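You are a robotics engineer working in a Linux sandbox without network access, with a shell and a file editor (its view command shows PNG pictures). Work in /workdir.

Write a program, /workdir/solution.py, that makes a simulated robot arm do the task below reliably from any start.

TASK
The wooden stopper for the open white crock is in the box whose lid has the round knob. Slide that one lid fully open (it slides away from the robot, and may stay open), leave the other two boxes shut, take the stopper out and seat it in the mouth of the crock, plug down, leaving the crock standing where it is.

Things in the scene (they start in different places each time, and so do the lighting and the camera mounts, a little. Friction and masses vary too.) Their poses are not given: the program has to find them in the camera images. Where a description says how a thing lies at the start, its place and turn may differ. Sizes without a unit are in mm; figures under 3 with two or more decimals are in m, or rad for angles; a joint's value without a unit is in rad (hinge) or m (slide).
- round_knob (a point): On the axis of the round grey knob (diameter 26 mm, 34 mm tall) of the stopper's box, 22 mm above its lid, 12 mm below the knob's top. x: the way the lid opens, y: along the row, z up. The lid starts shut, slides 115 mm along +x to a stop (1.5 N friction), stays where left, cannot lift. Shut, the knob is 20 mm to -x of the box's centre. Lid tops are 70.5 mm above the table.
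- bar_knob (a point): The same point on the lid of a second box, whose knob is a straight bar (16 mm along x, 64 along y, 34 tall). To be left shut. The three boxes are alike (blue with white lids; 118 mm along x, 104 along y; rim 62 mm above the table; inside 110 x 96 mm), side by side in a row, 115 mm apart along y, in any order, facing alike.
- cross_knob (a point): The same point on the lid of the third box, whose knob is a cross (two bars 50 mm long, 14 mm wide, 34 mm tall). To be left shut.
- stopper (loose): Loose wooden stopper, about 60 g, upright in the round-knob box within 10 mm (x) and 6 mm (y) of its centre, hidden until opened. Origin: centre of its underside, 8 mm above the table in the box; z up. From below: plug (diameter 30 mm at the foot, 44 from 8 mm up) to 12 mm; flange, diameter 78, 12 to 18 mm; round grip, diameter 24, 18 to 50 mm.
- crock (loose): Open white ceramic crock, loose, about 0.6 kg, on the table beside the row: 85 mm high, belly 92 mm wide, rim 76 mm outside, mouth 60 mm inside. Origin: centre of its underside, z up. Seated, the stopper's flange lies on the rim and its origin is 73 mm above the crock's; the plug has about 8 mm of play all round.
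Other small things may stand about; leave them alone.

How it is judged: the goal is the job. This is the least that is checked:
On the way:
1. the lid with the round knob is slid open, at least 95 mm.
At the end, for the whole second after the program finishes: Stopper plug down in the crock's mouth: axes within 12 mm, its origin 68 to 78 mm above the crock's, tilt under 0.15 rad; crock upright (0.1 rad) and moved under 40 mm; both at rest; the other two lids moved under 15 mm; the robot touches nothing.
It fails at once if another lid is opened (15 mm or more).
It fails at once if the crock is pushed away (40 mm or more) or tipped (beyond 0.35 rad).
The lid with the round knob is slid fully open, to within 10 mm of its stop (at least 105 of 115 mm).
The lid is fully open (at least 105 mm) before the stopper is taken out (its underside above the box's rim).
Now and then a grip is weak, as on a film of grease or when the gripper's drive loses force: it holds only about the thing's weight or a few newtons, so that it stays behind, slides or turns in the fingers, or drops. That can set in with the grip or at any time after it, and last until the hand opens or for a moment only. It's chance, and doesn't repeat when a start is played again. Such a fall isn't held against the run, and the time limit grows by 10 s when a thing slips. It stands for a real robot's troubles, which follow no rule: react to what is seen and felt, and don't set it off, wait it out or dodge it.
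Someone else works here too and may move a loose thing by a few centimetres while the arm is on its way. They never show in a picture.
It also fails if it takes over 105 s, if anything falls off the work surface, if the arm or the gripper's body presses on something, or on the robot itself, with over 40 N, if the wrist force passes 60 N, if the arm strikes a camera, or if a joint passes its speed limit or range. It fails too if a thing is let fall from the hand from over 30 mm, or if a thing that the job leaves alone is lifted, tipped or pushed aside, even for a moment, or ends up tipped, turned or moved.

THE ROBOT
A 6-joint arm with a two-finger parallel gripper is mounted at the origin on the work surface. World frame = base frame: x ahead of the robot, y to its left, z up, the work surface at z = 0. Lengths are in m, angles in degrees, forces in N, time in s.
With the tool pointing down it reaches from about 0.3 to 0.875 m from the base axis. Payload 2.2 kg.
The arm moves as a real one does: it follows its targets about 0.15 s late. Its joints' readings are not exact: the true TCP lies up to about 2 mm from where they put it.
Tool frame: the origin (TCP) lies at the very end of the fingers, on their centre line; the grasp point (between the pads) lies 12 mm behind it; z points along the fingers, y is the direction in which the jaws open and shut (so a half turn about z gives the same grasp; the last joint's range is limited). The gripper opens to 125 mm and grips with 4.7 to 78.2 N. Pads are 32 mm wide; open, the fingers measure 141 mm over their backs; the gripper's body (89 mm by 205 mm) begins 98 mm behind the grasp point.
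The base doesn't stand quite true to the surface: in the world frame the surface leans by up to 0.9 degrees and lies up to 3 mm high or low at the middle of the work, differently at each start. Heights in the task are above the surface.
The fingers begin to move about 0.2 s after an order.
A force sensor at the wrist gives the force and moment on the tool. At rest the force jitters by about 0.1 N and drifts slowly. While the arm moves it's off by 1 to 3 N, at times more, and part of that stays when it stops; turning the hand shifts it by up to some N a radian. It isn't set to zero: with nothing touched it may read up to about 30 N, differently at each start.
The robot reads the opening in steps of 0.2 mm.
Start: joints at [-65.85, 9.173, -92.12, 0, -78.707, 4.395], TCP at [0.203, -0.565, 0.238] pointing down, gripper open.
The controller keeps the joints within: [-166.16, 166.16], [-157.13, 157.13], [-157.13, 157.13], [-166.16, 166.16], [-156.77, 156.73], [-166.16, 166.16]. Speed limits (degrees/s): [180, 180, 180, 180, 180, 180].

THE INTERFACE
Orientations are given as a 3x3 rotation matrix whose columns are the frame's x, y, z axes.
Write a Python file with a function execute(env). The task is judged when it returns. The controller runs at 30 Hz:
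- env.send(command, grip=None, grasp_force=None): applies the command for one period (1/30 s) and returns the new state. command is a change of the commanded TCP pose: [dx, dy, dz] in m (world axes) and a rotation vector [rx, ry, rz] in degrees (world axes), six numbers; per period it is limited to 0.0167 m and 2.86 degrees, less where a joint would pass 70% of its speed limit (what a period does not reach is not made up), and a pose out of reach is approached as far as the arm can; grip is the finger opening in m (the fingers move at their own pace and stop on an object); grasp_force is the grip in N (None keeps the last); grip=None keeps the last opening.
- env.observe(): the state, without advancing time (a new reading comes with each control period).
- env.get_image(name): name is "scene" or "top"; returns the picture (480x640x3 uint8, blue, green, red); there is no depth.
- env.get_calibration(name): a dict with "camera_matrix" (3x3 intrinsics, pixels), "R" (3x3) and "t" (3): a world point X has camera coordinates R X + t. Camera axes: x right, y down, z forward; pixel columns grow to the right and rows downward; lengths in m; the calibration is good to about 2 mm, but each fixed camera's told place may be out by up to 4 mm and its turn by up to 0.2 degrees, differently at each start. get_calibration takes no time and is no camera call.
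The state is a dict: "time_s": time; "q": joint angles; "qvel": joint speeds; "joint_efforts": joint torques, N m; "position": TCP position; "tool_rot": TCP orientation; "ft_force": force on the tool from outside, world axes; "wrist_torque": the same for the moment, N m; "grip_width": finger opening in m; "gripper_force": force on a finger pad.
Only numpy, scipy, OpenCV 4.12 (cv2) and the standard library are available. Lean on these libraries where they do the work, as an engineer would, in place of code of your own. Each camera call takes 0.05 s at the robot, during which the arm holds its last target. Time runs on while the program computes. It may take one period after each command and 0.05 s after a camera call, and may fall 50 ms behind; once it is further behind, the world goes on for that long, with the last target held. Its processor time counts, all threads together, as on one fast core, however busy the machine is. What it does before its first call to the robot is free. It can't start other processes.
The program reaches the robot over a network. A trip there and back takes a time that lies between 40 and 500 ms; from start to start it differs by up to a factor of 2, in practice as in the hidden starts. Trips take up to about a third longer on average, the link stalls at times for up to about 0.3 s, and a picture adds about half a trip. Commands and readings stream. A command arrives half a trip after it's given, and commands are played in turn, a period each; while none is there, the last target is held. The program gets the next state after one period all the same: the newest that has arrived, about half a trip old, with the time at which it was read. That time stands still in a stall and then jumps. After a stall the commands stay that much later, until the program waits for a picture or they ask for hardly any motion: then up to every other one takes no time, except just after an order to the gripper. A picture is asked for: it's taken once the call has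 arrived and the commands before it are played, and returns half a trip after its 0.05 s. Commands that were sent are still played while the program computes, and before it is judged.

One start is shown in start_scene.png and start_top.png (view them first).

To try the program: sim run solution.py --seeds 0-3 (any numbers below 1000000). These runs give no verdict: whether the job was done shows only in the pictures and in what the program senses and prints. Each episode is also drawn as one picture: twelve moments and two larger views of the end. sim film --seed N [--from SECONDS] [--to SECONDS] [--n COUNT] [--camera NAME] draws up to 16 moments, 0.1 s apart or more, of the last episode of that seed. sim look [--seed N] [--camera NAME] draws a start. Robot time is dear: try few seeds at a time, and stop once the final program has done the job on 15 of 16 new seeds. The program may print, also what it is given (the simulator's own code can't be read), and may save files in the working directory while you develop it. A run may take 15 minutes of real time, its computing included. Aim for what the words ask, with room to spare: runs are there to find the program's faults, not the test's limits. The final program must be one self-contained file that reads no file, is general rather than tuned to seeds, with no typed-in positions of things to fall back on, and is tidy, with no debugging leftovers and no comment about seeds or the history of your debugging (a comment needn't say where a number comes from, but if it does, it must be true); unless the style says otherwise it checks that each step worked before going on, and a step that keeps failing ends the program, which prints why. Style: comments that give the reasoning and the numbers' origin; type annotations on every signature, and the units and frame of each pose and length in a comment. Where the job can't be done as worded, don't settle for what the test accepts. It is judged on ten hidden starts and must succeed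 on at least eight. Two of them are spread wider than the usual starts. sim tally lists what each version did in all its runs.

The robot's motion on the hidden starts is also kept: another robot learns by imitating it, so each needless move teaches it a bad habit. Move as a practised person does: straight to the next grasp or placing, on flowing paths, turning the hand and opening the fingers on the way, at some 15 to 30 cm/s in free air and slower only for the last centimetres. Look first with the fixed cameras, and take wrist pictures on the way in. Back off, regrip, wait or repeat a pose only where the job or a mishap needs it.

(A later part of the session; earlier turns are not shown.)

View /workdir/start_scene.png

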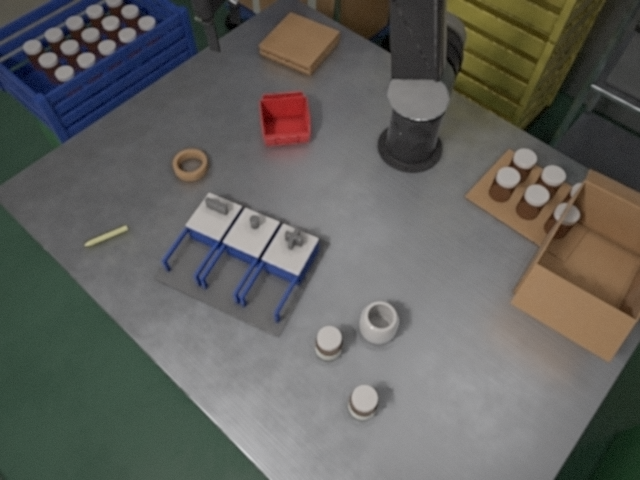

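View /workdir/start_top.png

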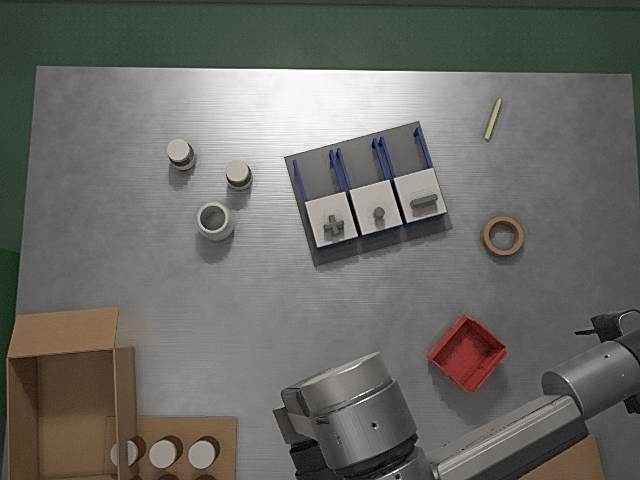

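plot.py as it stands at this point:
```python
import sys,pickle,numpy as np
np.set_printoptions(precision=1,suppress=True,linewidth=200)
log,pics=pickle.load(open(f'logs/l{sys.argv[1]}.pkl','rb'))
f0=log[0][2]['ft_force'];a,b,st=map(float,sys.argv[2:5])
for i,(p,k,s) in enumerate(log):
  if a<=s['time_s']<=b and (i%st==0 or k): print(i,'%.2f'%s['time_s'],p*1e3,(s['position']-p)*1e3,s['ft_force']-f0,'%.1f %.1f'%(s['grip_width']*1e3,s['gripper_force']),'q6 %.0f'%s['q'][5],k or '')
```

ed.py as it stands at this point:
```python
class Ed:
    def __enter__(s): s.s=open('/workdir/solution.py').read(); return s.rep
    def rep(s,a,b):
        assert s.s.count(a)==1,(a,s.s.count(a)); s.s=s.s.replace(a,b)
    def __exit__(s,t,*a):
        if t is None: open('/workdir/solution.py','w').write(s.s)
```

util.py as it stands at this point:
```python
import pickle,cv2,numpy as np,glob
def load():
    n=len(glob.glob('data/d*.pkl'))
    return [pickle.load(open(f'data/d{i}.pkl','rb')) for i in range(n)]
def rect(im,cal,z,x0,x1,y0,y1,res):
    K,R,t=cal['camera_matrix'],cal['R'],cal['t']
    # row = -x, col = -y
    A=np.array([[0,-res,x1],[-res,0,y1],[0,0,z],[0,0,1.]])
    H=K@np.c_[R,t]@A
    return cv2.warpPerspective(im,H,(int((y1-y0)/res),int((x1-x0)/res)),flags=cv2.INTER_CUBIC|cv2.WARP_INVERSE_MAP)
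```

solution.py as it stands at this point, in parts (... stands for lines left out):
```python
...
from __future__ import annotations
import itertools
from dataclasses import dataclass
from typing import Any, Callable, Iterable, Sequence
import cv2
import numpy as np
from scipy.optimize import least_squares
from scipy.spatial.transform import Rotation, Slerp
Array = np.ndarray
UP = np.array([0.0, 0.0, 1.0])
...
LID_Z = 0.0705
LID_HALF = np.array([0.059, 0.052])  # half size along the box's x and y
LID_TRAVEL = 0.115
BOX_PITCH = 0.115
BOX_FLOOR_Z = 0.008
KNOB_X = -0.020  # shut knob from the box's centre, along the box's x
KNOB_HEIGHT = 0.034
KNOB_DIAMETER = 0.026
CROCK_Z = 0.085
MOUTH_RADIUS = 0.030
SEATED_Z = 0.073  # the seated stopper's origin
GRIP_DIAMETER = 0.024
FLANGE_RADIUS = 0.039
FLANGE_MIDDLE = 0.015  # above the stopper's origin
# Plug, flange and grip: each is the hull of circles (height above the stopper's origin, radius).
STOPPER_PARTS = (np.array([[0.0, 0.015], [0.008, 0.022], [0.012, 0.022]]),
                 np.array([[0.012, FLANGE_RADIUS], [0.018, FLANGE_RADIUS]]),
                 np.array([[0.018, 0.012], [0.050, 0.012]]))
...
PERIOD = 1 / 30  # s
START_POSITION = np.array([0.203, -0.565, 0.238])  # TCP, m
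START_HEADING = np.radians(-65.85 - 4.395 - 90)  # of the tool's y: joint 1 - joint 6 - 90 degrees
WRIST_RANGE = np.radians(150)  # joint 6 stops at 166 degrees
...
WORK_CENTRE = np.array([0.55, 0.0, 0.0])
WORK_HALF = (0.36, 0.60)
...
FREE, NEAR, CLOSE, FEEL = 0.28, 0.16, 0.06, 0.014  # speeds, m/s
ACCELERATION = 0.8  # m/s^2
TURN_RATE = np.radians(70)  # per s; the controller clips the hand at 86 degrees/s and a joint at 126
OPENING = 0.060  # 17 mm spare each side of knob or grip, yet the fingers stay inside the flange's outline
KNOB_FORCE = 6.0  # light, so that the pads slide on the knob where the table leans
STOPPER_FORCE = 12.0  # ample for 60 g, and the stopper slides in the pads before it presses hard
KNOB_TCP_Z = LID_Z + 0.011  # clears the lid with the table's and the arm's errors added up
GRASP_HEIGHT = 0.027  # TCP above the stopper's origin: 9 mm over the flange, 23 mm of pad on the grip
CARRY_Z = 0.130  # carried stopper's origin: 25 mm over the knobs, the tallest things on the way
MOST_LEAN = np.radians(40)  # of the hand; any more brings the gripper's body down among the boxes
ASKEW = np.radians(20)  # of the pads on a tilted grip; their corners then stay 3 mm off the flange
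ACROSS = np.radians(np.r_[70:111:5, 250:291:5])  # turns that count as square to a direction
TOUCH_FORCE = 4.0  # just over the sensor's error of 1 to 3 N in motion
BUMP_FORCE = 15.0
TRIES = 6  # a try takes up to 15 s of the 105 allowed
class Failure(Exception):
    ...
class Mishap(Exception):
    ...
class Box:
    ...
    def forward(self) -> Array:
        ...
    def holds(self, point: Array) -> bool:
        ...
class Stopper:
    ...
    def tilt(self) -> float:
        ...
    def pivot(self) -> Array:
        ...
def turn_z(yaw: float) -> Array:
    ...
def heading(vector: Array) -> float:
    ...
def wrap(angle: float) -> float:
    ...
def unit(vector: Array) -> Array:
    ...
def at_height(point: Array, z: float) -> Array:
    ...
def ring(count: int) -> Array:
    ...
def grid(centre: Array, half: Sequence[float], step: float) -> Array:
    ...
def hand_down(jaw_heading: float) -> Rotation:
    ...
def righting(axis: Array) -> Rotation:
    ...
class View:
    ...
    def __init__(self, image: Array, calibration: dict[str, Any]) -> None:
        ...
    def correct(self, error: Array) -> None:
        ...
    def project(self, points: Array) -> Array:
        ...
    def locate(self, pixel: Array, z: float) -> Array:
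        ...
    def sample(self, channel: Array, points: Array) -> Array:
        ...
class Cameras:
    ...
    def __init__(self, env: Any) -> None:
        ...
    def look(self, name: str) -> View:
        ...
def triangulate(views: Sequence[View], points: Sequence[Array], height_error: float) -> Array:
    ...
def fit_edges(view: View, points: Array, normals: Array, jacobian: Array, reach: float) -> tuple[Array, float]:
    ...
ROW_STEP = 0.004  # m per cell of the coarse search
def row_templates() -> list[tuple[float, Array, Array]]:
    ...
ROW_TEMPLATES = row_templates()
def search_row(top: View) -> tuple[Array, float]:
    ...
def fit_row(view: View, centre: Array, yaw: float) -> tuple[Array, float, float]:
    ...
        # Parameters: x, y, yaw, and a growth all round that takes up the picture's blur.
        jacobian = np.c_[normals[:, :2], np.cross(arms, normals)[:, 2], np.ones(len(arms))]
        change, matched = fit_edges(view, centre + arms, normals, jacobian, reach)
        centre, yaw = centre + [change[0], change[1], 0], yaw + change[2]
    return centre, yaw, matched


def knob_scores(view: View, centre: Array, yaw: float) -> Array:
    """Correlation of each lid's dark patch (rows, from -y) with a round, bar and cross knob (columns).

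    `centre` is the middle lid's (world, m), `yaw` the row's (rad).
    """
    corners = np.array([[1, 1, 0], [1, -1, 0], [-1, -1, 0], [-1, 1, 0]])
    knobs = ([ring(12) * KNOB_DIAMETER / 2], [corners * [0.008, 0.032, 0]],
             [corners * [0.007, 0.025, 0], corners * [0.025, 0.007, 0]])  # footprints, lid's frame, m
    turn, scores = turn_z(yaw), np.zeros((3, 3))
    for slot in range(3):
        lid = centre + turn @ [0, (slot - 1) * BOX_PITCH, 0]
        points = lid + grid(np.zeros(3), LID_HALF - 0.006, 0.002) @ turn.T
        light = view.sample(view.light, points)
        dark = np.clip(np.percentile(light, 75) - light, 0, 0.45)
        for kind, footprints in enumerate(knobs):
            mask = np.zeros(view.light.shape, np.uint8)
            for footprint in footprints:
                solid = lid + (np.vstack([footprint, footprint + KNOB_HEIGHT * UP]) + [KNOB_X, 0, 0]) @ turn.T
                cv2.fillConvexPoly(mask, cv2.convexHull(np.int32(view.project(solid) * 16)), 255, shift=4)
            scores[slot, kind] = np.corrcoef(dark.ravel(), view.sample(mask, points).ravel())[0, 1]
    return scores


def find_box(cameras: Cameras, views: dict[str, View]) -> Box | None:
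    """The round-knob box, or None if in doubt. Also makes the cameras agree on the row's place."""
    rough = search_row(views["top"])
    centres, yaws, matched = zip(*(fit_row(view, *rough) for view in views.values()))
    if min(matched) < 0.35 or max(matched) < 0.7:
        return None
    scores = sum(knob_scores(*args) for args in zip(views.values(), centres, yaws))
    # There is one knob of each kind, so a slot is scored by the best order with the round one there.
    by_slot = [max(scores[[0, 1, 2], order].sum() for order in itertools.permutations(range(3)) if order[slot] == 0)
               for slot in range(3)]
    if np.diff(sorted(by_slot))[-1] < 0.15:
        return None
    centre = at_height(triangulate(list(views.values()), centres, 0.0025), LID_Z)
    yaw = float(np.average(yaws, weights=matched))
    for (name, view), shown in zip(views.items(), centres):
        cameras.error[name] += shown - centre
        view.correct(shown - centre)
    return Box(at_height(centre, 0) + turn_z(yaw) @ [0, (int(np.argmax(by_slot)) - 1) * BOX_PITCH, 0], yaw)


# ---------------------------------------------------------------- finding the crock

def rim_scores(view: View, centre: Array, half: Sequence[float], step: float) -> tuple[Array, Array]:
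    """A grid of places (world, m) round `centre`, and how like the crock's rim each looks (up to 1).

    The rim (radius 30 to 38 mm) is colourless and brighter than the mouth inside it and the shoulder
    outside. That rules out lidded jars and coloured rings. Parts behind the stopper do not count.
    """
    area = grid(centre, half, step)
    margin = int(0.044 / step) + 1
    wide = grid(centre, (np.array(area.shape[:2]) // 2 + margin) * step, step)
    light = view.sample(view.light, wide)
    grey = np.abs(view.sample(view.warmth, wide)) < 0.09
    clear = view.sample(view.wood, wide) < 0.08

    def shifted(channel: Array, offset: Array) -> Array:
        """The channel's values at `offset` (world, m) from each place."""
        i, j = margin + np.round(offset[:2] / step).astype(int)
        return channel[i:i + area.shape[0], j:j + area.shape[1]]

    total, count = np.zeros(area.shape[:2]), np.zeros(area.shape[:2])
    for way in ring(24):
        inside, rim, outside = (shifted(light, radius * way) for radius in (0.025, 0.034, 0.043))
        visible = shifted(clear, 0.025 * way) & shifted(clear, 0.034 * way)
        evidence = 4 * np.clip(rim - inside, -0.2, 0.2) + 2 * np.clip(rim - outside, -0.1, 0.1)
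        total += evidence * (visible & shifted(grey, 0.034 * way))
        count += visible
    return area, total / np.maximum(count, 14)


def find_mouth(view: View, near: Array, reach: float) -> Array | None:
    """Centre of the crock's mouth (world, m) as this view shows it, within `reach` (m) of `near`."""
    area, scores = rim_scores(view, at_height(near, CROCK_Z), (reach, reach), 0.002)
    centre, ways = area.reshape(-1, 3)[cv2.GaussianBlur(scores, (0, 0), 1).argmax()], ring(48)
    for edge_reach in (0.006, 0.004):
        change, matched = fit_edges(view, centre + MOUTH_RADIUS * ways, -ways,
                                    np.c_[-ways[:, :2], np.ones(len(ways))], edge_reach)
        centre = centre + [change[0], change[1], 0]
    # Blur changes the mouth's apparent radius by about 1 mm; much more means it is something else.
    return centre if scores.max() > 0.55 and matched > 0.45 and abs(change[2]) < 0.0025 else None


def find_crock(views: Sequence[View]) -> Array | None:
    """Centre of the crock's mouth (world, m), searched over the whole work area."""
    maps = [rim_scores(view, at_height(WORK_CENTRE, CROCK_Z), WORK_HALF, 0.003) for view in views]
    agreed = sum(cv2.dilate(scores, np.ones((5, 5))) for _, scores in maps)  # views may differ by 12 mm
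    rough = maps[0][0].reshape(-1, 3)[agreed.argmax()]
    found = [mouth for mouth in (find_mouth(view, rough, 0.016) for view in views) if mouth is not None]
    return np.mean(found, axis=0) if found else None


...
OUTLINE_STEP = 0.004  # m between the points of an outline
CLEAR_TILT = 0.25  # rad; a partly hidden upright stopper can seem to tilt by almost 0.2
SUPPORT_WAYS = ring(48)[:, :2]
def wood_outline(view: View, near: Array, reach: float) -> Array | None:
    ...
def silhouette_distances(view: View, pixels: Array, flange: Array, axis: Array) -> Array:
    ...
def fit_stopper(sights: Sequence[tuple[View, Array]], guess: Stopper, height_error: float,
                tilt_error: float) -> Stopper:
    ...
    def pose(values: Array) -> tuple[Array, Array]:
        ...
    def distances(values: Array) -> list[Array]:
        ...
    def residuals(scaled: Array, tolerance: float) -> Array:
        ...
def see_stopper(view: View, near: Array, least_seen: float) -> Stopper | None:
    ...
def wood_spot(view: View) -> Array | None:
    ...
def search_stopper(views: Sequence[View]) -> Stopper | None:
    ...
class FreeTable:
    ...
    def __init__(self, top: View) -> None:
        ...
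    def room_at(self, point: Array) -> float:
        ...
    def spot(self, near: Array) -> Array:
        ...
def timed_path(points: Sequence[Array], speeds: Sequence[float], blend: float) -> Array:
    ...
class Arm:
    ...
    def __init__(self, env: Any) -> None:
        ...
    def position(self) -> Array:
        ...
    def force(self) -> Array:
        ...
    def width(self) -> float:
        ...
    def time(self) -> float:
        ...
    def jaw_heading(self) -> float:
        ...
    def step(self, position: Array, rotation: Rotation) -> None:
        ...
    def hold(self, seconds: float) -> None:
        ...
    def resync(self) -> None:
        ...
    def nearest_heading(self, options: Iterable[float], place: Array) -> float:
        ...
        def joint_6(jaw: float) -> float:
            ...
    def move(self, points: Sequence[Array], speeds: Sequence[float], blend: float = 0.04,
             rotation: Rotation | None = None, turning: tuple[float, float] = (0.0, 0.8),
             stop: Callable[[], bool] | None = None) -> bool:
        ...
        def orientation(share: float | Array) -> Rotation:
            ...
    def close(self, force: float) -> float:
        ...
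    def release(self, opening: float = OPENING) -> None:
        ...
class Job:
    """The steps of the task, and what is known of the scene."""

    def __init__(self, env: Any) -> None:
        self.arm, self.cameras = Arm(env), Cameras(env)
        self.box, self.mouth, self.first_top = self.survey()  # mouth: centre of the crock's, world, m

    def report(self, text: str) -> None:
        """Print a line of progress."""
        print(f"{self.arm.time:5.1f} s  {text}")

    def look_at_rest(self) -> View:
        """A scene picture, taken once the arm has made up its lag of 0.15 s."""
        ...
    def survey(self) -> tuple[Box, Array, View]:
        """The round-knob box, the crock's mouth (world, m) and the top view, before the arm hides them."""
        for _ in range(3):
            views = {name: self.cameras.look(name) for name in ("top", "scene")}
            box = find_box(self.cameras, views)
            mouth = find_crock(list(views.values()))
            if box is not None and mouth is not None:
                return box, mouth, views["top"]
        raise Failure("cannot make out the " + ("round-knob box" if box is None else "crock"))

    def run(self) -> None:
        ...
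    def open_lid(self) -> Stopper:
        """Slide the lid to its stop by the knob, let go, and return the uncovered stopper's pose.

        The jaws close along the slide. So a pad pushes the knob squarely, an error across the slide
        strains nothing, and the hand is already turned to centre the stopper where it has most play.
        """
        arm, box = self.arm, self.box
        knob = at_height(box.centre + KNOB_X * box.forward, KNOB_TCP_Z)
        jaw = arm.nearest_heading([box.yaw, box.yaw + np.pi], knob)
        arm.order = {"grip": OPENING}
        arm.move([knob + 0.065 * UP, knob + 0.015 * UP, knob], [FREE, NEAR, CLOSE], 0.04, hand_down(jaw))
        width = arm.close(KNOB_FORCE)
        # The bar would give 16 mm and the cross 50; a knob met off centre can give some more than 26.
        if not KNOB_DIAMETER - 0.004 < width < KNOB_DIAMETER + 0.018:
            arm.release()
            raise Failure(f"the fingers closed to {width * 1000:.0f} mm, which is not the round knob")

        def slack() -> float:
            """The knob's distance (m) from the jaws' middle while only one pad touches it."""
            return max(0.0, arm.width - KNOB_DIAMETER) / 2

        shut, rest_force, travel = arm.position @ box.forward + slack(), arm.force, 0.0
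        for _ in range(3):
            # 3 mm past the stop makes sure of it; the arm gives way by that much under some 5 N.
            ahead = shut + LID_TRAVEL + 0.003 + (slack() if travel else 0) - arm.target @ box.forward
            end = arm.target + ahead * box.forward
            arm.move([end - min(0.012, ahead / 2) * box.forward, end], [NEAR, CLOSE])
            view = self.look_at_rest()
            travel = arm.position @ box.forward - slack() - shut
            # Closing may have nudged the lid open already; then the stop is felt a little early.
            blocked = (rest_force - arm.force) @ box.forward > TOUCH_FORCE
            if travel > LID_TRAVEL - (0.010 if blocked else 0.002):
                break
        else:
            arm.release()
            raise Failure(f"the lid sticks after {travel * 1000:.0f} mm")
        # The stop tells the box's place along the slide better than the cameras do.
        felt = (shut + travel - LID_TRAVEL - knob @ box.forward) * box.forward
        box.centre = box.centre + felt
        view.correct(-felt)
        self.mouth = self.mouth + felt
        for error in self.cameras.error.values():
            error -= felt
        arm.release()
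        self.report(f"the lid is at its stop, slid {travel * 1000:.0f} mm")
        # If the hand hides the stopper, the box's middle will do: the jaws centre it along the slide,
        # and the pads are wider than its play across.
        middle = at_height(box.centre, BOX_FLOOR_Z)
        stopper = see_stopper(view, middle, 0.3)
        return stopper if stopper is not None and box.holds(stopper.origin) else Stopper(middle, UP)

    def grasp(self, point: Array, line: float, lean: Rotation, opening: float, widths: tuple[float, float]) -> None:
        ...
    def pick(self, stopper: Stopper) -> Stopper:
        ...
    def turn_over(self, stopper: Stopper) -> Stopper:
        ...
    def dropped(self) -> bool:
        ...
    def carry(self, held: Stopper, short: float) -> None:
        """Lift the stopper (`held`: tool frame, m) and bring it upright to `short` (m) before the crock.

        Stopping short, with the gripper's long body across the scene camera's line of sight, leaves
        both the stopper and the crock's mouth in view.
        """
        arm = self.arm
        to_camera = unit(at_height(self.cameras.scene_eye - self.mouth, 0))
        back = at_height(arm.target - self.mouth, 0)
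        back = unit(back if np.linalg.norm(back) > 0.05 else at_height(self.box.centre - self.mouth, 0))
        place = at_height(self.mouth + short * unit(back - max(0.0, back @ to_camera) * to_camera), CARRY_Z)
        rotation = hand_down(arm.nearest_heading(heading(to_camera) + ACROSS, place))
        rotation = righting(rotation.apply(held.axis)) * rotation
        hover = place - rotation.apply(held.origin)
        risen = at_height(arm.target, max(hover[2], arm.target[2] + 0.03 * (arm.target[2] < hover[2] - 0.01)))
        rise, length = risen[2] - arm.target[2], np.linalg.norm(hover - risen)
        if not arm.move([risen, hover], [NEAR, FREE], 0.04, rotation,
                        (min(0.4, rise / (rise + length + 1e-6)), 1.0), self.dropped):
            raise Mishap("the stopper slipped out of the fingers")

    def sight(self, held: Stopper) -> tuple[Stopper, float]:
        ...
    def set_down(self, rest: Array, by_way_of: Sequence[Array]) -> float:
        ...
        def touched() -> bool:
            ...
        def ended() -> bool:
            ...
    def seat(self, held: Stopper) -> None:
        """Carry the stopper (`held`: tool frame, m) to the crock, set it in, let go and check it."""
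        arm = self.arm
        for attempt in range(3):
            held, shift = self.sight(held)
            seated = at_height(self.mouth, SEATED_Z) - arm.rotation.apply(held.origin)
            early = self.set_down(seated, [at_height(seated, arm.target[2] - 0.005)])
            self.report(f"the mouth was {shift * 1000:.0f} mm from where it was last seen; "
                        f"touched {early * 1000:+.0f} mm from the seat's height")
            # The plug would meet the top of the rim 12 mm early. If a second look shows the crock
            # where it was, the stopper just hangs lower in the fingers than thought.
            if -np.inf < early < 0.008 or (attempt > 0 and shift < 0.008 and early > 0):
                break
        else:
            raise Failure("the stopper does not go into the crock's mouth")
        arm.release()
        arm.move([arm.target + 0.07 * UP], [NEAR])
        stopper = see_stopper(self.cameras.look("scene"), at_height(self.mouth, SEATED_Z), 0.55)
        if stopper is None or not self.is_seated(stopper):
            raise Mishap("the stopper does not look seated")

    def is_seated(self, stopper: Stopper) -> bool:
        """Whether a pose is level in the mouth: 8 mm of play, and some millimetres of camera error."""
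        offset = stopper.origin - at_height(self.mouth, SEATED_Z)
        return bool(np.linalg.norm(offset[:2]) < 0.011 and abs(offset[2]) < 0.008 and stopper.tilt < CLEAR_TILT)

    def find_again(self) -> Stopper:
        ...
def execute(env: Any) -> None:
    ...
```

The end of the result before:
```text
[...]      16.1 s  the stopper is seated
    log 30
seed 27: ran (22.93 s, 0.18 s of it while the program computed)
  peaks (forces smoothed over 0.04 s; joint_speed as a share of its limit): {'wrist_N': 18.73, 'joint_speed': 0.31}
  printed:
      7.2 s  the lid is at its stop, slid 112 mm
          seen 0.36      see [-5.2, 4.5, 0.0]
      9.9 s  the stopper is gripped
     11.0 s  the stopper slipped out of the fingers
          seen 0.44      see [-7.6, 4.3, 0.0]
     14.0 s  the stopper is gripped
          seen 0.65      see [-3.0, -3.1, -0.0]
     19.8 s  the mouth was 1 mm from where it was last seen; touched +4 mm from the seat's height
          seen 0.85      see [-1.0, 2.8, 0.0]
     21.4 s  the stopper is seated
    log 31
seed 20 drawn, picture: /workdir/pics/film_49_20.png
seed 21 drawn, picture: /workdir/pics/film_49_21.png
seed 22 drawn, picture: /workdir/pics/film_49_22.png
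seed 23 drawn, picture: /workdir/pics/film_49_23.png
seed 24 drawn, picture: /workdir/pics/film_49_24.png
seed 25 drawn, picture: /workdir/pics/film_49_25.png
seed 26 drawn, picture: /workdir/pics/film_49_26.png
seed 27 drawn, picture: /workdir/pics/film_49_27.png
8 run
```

```bash
cd /workdir; cat > t5.py <<'E'
from solution import *
import pickle,sys
class E:
    def __init__(s,p): s.p=p; s.i=0
    def get_image(s,n): s.i+=1; return s.p[s.i-1][1]
    def get_calibration(s,n): return [p for p in s.p if p[0]==n][0][2]
early={1:1,0:3,3:-6,8:3,6:0,9:-3,20:-2,25:-4,26:2,24:-1,27:-2,29:10.5,28:-1,30:-1,31:4}
X=[]
for k,e in early.items():
    log,P=pickle.load(open(f'logs/l{k}.pkl','rb')); en=E(P); j=Job(en); en.i=0
    V=[j.cameras.look(n) for n in('top','scene')]
    M=[find_mouth(v,j.mouth,.016) for v in V]
    z=(triangulate(V,M,1.0)[2]-CROCK_Z)*1e3; X.append((z,e)); print(k,round(z,1),e,round(np.linalg.norm(j.mouth[:2]-j.box.centre[:2]),2))
X=np.array(X); print(np.corrcoef(X.T)[0,1],np.polyfit(*X.T,1),X.std(0))
E
python3 t5.py; python3 plot.py 29 9 15.2 6
```

```text
1 3.2 1 0.41
0 6.1 3 0.44
3 6.1 -6 0.7
8 4.9 3 0.34
6 1.6 0 0.27
9 2.1 -3 0.65
20 0.7 -2 0.42
25 -4.9 -4 0.45
26 2.0 2 0.29
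24 2.7 -1 0.41
27 -0.5 -2 0.39
29 9.7 10.5 0.69
28 -2.9 -1 0.48
30 5.4 -1 0.4
31 2.6 4 0.49
0.5618366116660982 [ 0.6058583  -1.33107479] [3.55493756 3.83347826]
216 9.06 [ 375.2 -318.2   36.8] [ 0.1  0.1 -0.9] [0.4 1.  0. ] 23.0 12.0 q6 58 
222 9.23 [ 375.2 -318.2   61.6] [  0.2   0.1 -25.7] [0.5 0.9 0.8] 23.0 12.0 q6 58 
228 9.45 [ 375.2 -318.2   93.5] [  0.2   0.  -57.7] [0.7 0.8 1.9] 23.0 12.0 q6 58 
234 9.66 [ 375.3 -317.8  125.4] [ -3.5   2.2 -80.8] [-1.2  1.2 -0.6] 23.0 12.0 q6 58 
240 9.85 [ 378.7 -302.9  151.4] [ -4.3 -14.3 -81.8] [ 0.1  1.3 -1.7] 23.0 12.0 q6 58 
246 10.04 [ 388.3 -261.   157. ] [-12.8 -57.1 -56.9] [-0.2  2.3  0.3] 23.0 12.0 q6 58 
252 10.20 [ 400.8 -206.6  157. ] [ -26.9 -110.4  -41.4] [-0.8  1.9 -1.5] 23.0 12.0 q6 58 
258 10.46 [ 413.3 -152.1  157. ] [ -34.3 -151.8   -6.6] [-0.5 -0.2 -1.6] 23.0 12.0 q6 57 
264 10.65 [425.8 -97.6 157. ] [ -36.9 -168.5    1.8] [-1.   0.9  0.2] 23.0 12.0 q6 56 
270 10.78 [438.3 -43.1 157. ] [ -41.3 -187.5    2.3] [ 1.6 -0.3 -1.5] 23.0 12.0 q6 56 
276 11.01 [450.8  11.3 157. ] [ -39.7 -180.6    2.6] [ 1.2  1.  -0.5] 23.0 12.0 q6 55 
282 11.24 [463.2  65.8 157. ] [ -37.6 -171.3    2.6] [-1.3  0.  -1.7] 23.0 12.0 q6 53 
288 11.44 [475.7 120.3 157. ] [ -39.6 -171.1    1.7] [-1.9  0.3 -2.8] 23.0 12.0 q6 51 
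294 11.66 [488.2 174.7 157. ] [ -39.3 -166.8    1.7] [ 0.1 -3.3 -1.1] 23.0 12.0 q6 48 
300 11.84 [500.7 229.2 157. ] [ -40.5 -171.5    1.6] [ 1.3 -2.7 -0.2] 23.0 12.0 q6 45 
306 12.03 [511.2 274.9 157. ] [ -39.1 -165.2    1.5] [-1.4 -3.  -2.5] 23.0 12.0 q6 42 
312 12.25 [514.8 290.4 157. ] [ -29.3 -121.9    1.3] [ 1.6 -0.4 -0. ] 23.0 12.0 q6 40 
318 13.13 [514.9 290.9 157. ] [-0.4 -0.9  0.7] [ 0.7 -2.1 -0.7] 23.0 12.0 q6 38 
324 13.36 [519.2 310.8 155.4] [ -4.7 -20.5   2.1] [ 0.8 -2.3 -0.8] 23.0 12.0 q6 38 
330 13.59 [525.9 341.6 152.1] [-11.5 -51.    5.4] [ 0.7 -2.2 -0.6] 23.0 12.0 q6 38 
336 13.77 [529.  355.6 135. ] [-13.5 -61.7  22.5] [ 0.3 -3.7  0. ] 23.0 12.0 q6 38 
342 13.88 [529.  355.6 116.7] [-10.5 -49.9  40. ] [ 0.5 -3.8  1. ] 23.0 12.0 q6 39 
348 14.18 [529.  355.6 107.2] [ -3.8 -14.2  44.3] [ 0.8 -3.4  0.1] 23.0 12.0 q6 41 
354 14.38 [529.  355.6 104.4] [-0.4 -1.5 35.5] [ 2.3 -2.4 -0.1] 23.0 12.0 q6 42 
360 14.61 [529.  355.6 102. ] [-0.2 -0.3 16.2] [ 0.7 -2.  -0.8] 23.0 12.0 q6 42 
366 14.82 [529.  355.6 103.4] [0.3 0.2 7.1] [-1.6 -3.   9. ] 23.0 12.0 q6 42 
372 14.90 [529.  355.6 111.7] [ 0.3  0.3 -1.3] [-3.3 -4.3 14.6] 23.0 12.0 q6 42 
378 15.17 [529.  355.6 126.8] [  0.9   0.4 -16.8] [-5.9 -6.1 26.4] 23.0 12.1 q6 42
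```

```bash
cd /workdir; python3 - <<'E'
from ed import Ed
with Ed() as rep:
    rep('''def find_crock(views: Sequence[View]) -> Array | None:
    """Centre of the crock's mouth (world, m), searched over the whole work area."""''','''def find_crock(views: Sequence[View], box: Box) -> Array | None:
    """Centre of the crock's mouth (world, m), searched over the whole work area.

    Its height is relative to the table at the box, and the table may lean by 0.9 degrees in between.
    """''')
    rep('''    found = [mouth for mouth in (find_mouth(view, rough, 0.016) for view in views) if mouth is not None]
    return np.mean(found, axis=0) if found else None
''','''    mouths = [find_mouth(view, rough, 0.016) for view in views]
    if any(mouth is None for mouth in mouths):
        return next((mouth for mouth in mouths if mouth is not None), None)
    return triangulate(views, mouths, np.radians(0.9) * np.linalg.norm((rough - box.centre)[:2]))
''')
    rep('''as this view shows it, within `reach` (m) of `near`."""
    area, scores = rim_scores(view, at_height(near, CROCK_Z), (reach, reach), 0.002)''','''in this view, level with `near` and within `reach` (m) of it."""
    area, scores = rim_scores(view, near, (reach, reach), 0.002)''')
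    rep('''            mouth = find_crock(list(views.values()))
            if box is not None and mouth is not None:''','''            mouth = None if box is None else find_crock(list(views.values()), box)
            if mouth is not None:''')
    rep("SEATED_Z = 0.073  # the seated stopper's origin","SEAT_DEPTH = 0.012  # the seated stopper's origin below the crock's rim")
    rep("seated = at_height(self.mouth, SEATED_Z) -","seated = self.seat_point -")
    rep('at_height(self.mouth, SEATED_Z), 0.55)','self.seat_point, 0.55)')
    rep("stopper.origin - at_height(self.mouth, SEATED_Z)","stopper.origin - self.seat_point")
    rep('''    def report(self''','''    @property
    def seat_point(self) -> Array:
        """Where the seated stopper's origin belongs (world, m)."""
        return self.mouth - SEAT_DEPTH * UP

    def report(self''')
    rep("-np.inf < early < 0.008","-np.inf < early < 0.009")
    rep("KNOB_DIAMETER + 0.018","KNOB_DIAMETER + 0.020")
    rep("max(hover[2], arm.target[2] + 0.03 * (arm.target[2] < hover[2] - 0.01)))","max(hover[2], arm.target[2] + 0.03) if lift else arm.target[2])")
    rep("        risen = at_height(","        lift = arm.target[2] < hover[2] - 0.01 or np.linalg.norm(hover - arm.target) > 0.1  # not just a side step\n        risen = at_height(")
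E
cat > t6.py <<'E'
import solution
from solution import *
from util import load
import pickle,glob
class E:
    def __init__(s,d): s.d=d
    def get_image(s,n): return s.d[n]
    def get_calibration(s,n): return s.d[n+'_cal']
D=load()
for k in [20,23]+list(range(24,32)):
    P=pickle.load(open(f'logs/l{k}.pkl','rb'))[1]; D.append({'top':P[0][1],'top_cal':P[0][2],'scene':P[1][1],'scene_cal':P[1][2]})
L=[]
def spy(name,f):
    g=getattr(solution,name)
    def h(*a):
        r=g(*a); L.append((name,f(r))); return r
    setattr(solution,name,h)
spy('fit_edges',lambda r:r[1]);spy('knob_scores',lambda r:r);spy('rim_scores',lambda r:r[1].max())
for d in D:
    L.clear(); j=Job(E(d)); fe=[v for n,v in L if n=='fit_edges']; S=sum(v for n,v in L if n=='knob_scores')
    bs=sorted(max(S[[0,1,2],o].sum() for o in itertools.permutations(range(3)) if o[s]==0) for s in range(3))
    print('row %.2f %.2f knob %.2f rim'%(fe[2],fe[5],bs[2]-bs[1]),np.round([v for n,v in L if n=='rim_scores'][2:],2),'edge %.2f %.2f'%(fe[7],fe[9]),np.round(j.box.centre[:2],2),round(np.degrees(j.box.yaw)),np.round(j.mouth,3))
print('hover')
for k in range(32):
    log,P=pickle.load(open(f'logs/l{k}.pkl','rb')); d={'top':P[0][1],'top_cal':P[0][2],'scene':P[1][1],'scene_cal':P[1][2]}; j=Job(E(d))
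    for n,im,c,s,i in P[3:]:
        if n=='scene' and .018<s['grip_width']<.03:
            d['scene']=im; L.clear(); m=find_mouth(j.cameras.look('scene'),j.mouth,.065); print(k,np.round([L[0][1],L[2][1]],2),m is not None and np.round((m-j.mouth)[:2]*1e3,1),end=' | ')
E
python3 t6.py
```

```text
row 1.00 0.97 knob 0.74 rim [1.   0.99] edge 1.00 1.00 [ 0.59 -0.21] -26 [0.393 0.279 0.089]
row 1.00 0.97 knob 0.58 rim [1.   0.97] edge 1.00 1.00 [ 0.43 -0.09] 4 [0.362 0.322 0.087]
row 1.00 0.99 knob 0.66 rim [0.99 0.95] edge 1.00 1.00 [ 0.46 -0.1 ] 2 [0.435 0.343 0.088]
row 1.00 0.83 knob 0.57 rim [0.97 0.92] edge 1.00 1.00 [ 0.47 -0.04] 16 [0.389 0.356 0.089]
row 1.00 0.99 knob 0.72 rim [1.   0.79] edge 1.00 1.00 [ 0.57 -0.34] 1 [0.433 0.348 0.09 ]
row 1.00 0.62 knob 0.81 rim [0.99 0.86] edge 1.00 1.00 [ 0.47 -0.05] 10 [0.506 0.217 0.085]
row 1.00 0.88 knob 0.58 rim [1. 1.] edge 1.00 1.00 [ 0.59 -0.12] 14 [0.379 0.393 0.094]
row 1.00 0.95 knob 0.76 rim [1.   0.87] edge 1.00 1.00 [ 0.57 -0.05] -21 [0.414 0.159 0.086]
row 0.99 0.82 knob 0.90 rim [1.  0.8] edge 1.00 1.00 [ 0.55 -0.07] 27 [0.369 0.217 0.087]
row 1.00 0.99 knob 0.74 rim [1. 1.] edge 1.00 1.00 [ 0.64 -0.08] 16 [0.492 0.235 0.087]
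row 1.00 0.98 knob 0.59 rim [1.   0.99] edge 1.00 1.00 [ 0.48 -0.31] 9 [0.456 0.332 0.086]
row 1.00 0.88 knob 0.58 rim [1.   0.99] edge 1.00 1.00 [ 0.44 -0.25] 5 [0.535 0.295 0.085]
row 1.00 0.91 knob 0.79 rim [0.9  0.83] edge 0.98 0.96 [ 0.6  -0.09] -41 [0.534 0.267 0.085]
row 1.00 0.99 knob 0.66 rim [1.   0.95] edge 1.00 1.00 [ 0.46 -0.23] -10 [0.466 0.194 0.087]
row 0.99 0.98 knob 0.64 rim [1.   0.93] edge 1.00 1.00 [ 0.49 -0.2 ] -15 [0.407 0.366 0.084]
row 0.99 0.81 knob 0.70 rim [1.   0.99] edge 1.00 1.00 [ 0.52 -0.12] 2 [0.41  0.377 0.089]
row 1.00 0.76 knob 0.65 rim [1. 1.] edge 1.00 1.00 [ 0.54 -0.17] 17 [0.397 0.218 0.085]
row 1.00 0.92 knob 0.62 rim [1. 1.] edge 1.00 1.00 [0.51 0.06] -2 [0.514 0.257 0.086]
row 0.99 0.99 knob 0.73 rim [0.87 0.91] edge 1.00 1.00 [ 0.59 -0.03] 14 [0.555 0.372 0.086]
row 1.00 0.80 knob 0.64 rim [0.95 0.88] edge 1.00 0.92 [ 0.44 -0.2 ] -24 [0.368 0.249 0.082]
row 1.00 0.99 knob 0.80 rim [1.   0.91] edge 1.00 0.98 [0.67 0.08] -23 [0.449 0.259 0.086]
row 0.99 0.97 knob 0.59 rim [1.   0.97] edge 1.00 1.00 [ 0.44 -0.02] 10 [0.445 0.372 0.085]
row 0.99 0.99 knob 0.73 rim [1.   0.99] edge 1.00 0.94 [ 0.58 -0.15] -14 [0.494 0.332 0.083]
row 1.00 0.95 knob 0.55 rim [0.91 0.93] edge 1.00 1.00 [ 0.38 -0.31] -3 [0.53  0.358 0.092]
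row 0.99 0.83 knob 0.73 rim [1.   0.82] edge 1.00 1.00 [ 0.44 -0.02] 26 [0.477 0.379 0.087]
row 0.97 0.95 knob 0.59 rim [0.99 0.87] edge 1.00 1.00 [ 0.51 -0.12] -16 [0.391 0.359 0.087]
hover
0 [0.89 1.  ] [-0.6 -0.8] | 1 [0.96 1.  ] [-0.5 -0.4] | 2 [0.88 1.  ] [-0.8 -1.8] | 2 [0.89 1.  ] [-2.6 -6.2] | 3 [0.77 0.96] [-1.6  0.8] | 4 [0.82 1.  ] [-0.7 -0.7] | 5 [1. 1.] [-1.7 -0.6] | 6 [0.89 0.98] [-0.  -0.2] | 8 [0.8 1. ] [-1.3 -0.4] | 9 [1. 1.] [-0.  -0.5] | 10 [1. 1.] [-1.2 -0.7] | 11 [0.83 0.96] [-0.6 -0.6] | 12 [0.9  0.81] [0.1 0.2] | 13 [0.94 1.  ] [-0.3 -0.9] | 15 [0.9 0.9] [-1.  -1.6] | 17 [0.94 1.  ] [-0.2 -0.8] | 18 [0.78 0.67] [ 0.7 -0.8] | 19 [0.92 1.  ] [-0.2 -0.6] | 20 [0.95 0.88] [ 0.3 -0.2] | 22 [0.8  0.77] [ 0.5 -0.7] | 23 [1. 1.] [-1.5 -0.8] | 24 [0.89 1.  ] [-0.2 -0.6] | 25 [0.88 0.92] [ 1.  -0.2] | 26 [0.82 0.9 ] [-0.3 -0.3] | 27 [0.98 1.  ] [0.  0.1] | 28 [0.81 0.81] [ 0.3 -0.2] | 29 [0.89 1.  ] [-0.5 -0.8] | 29 [0.89 1.  ] [-0.4 -0.8] | 30 [0.81 1.  ] [-1.2 -0.1] | 31 [0.85 1.  ] [-0.1 -0.7] |
```

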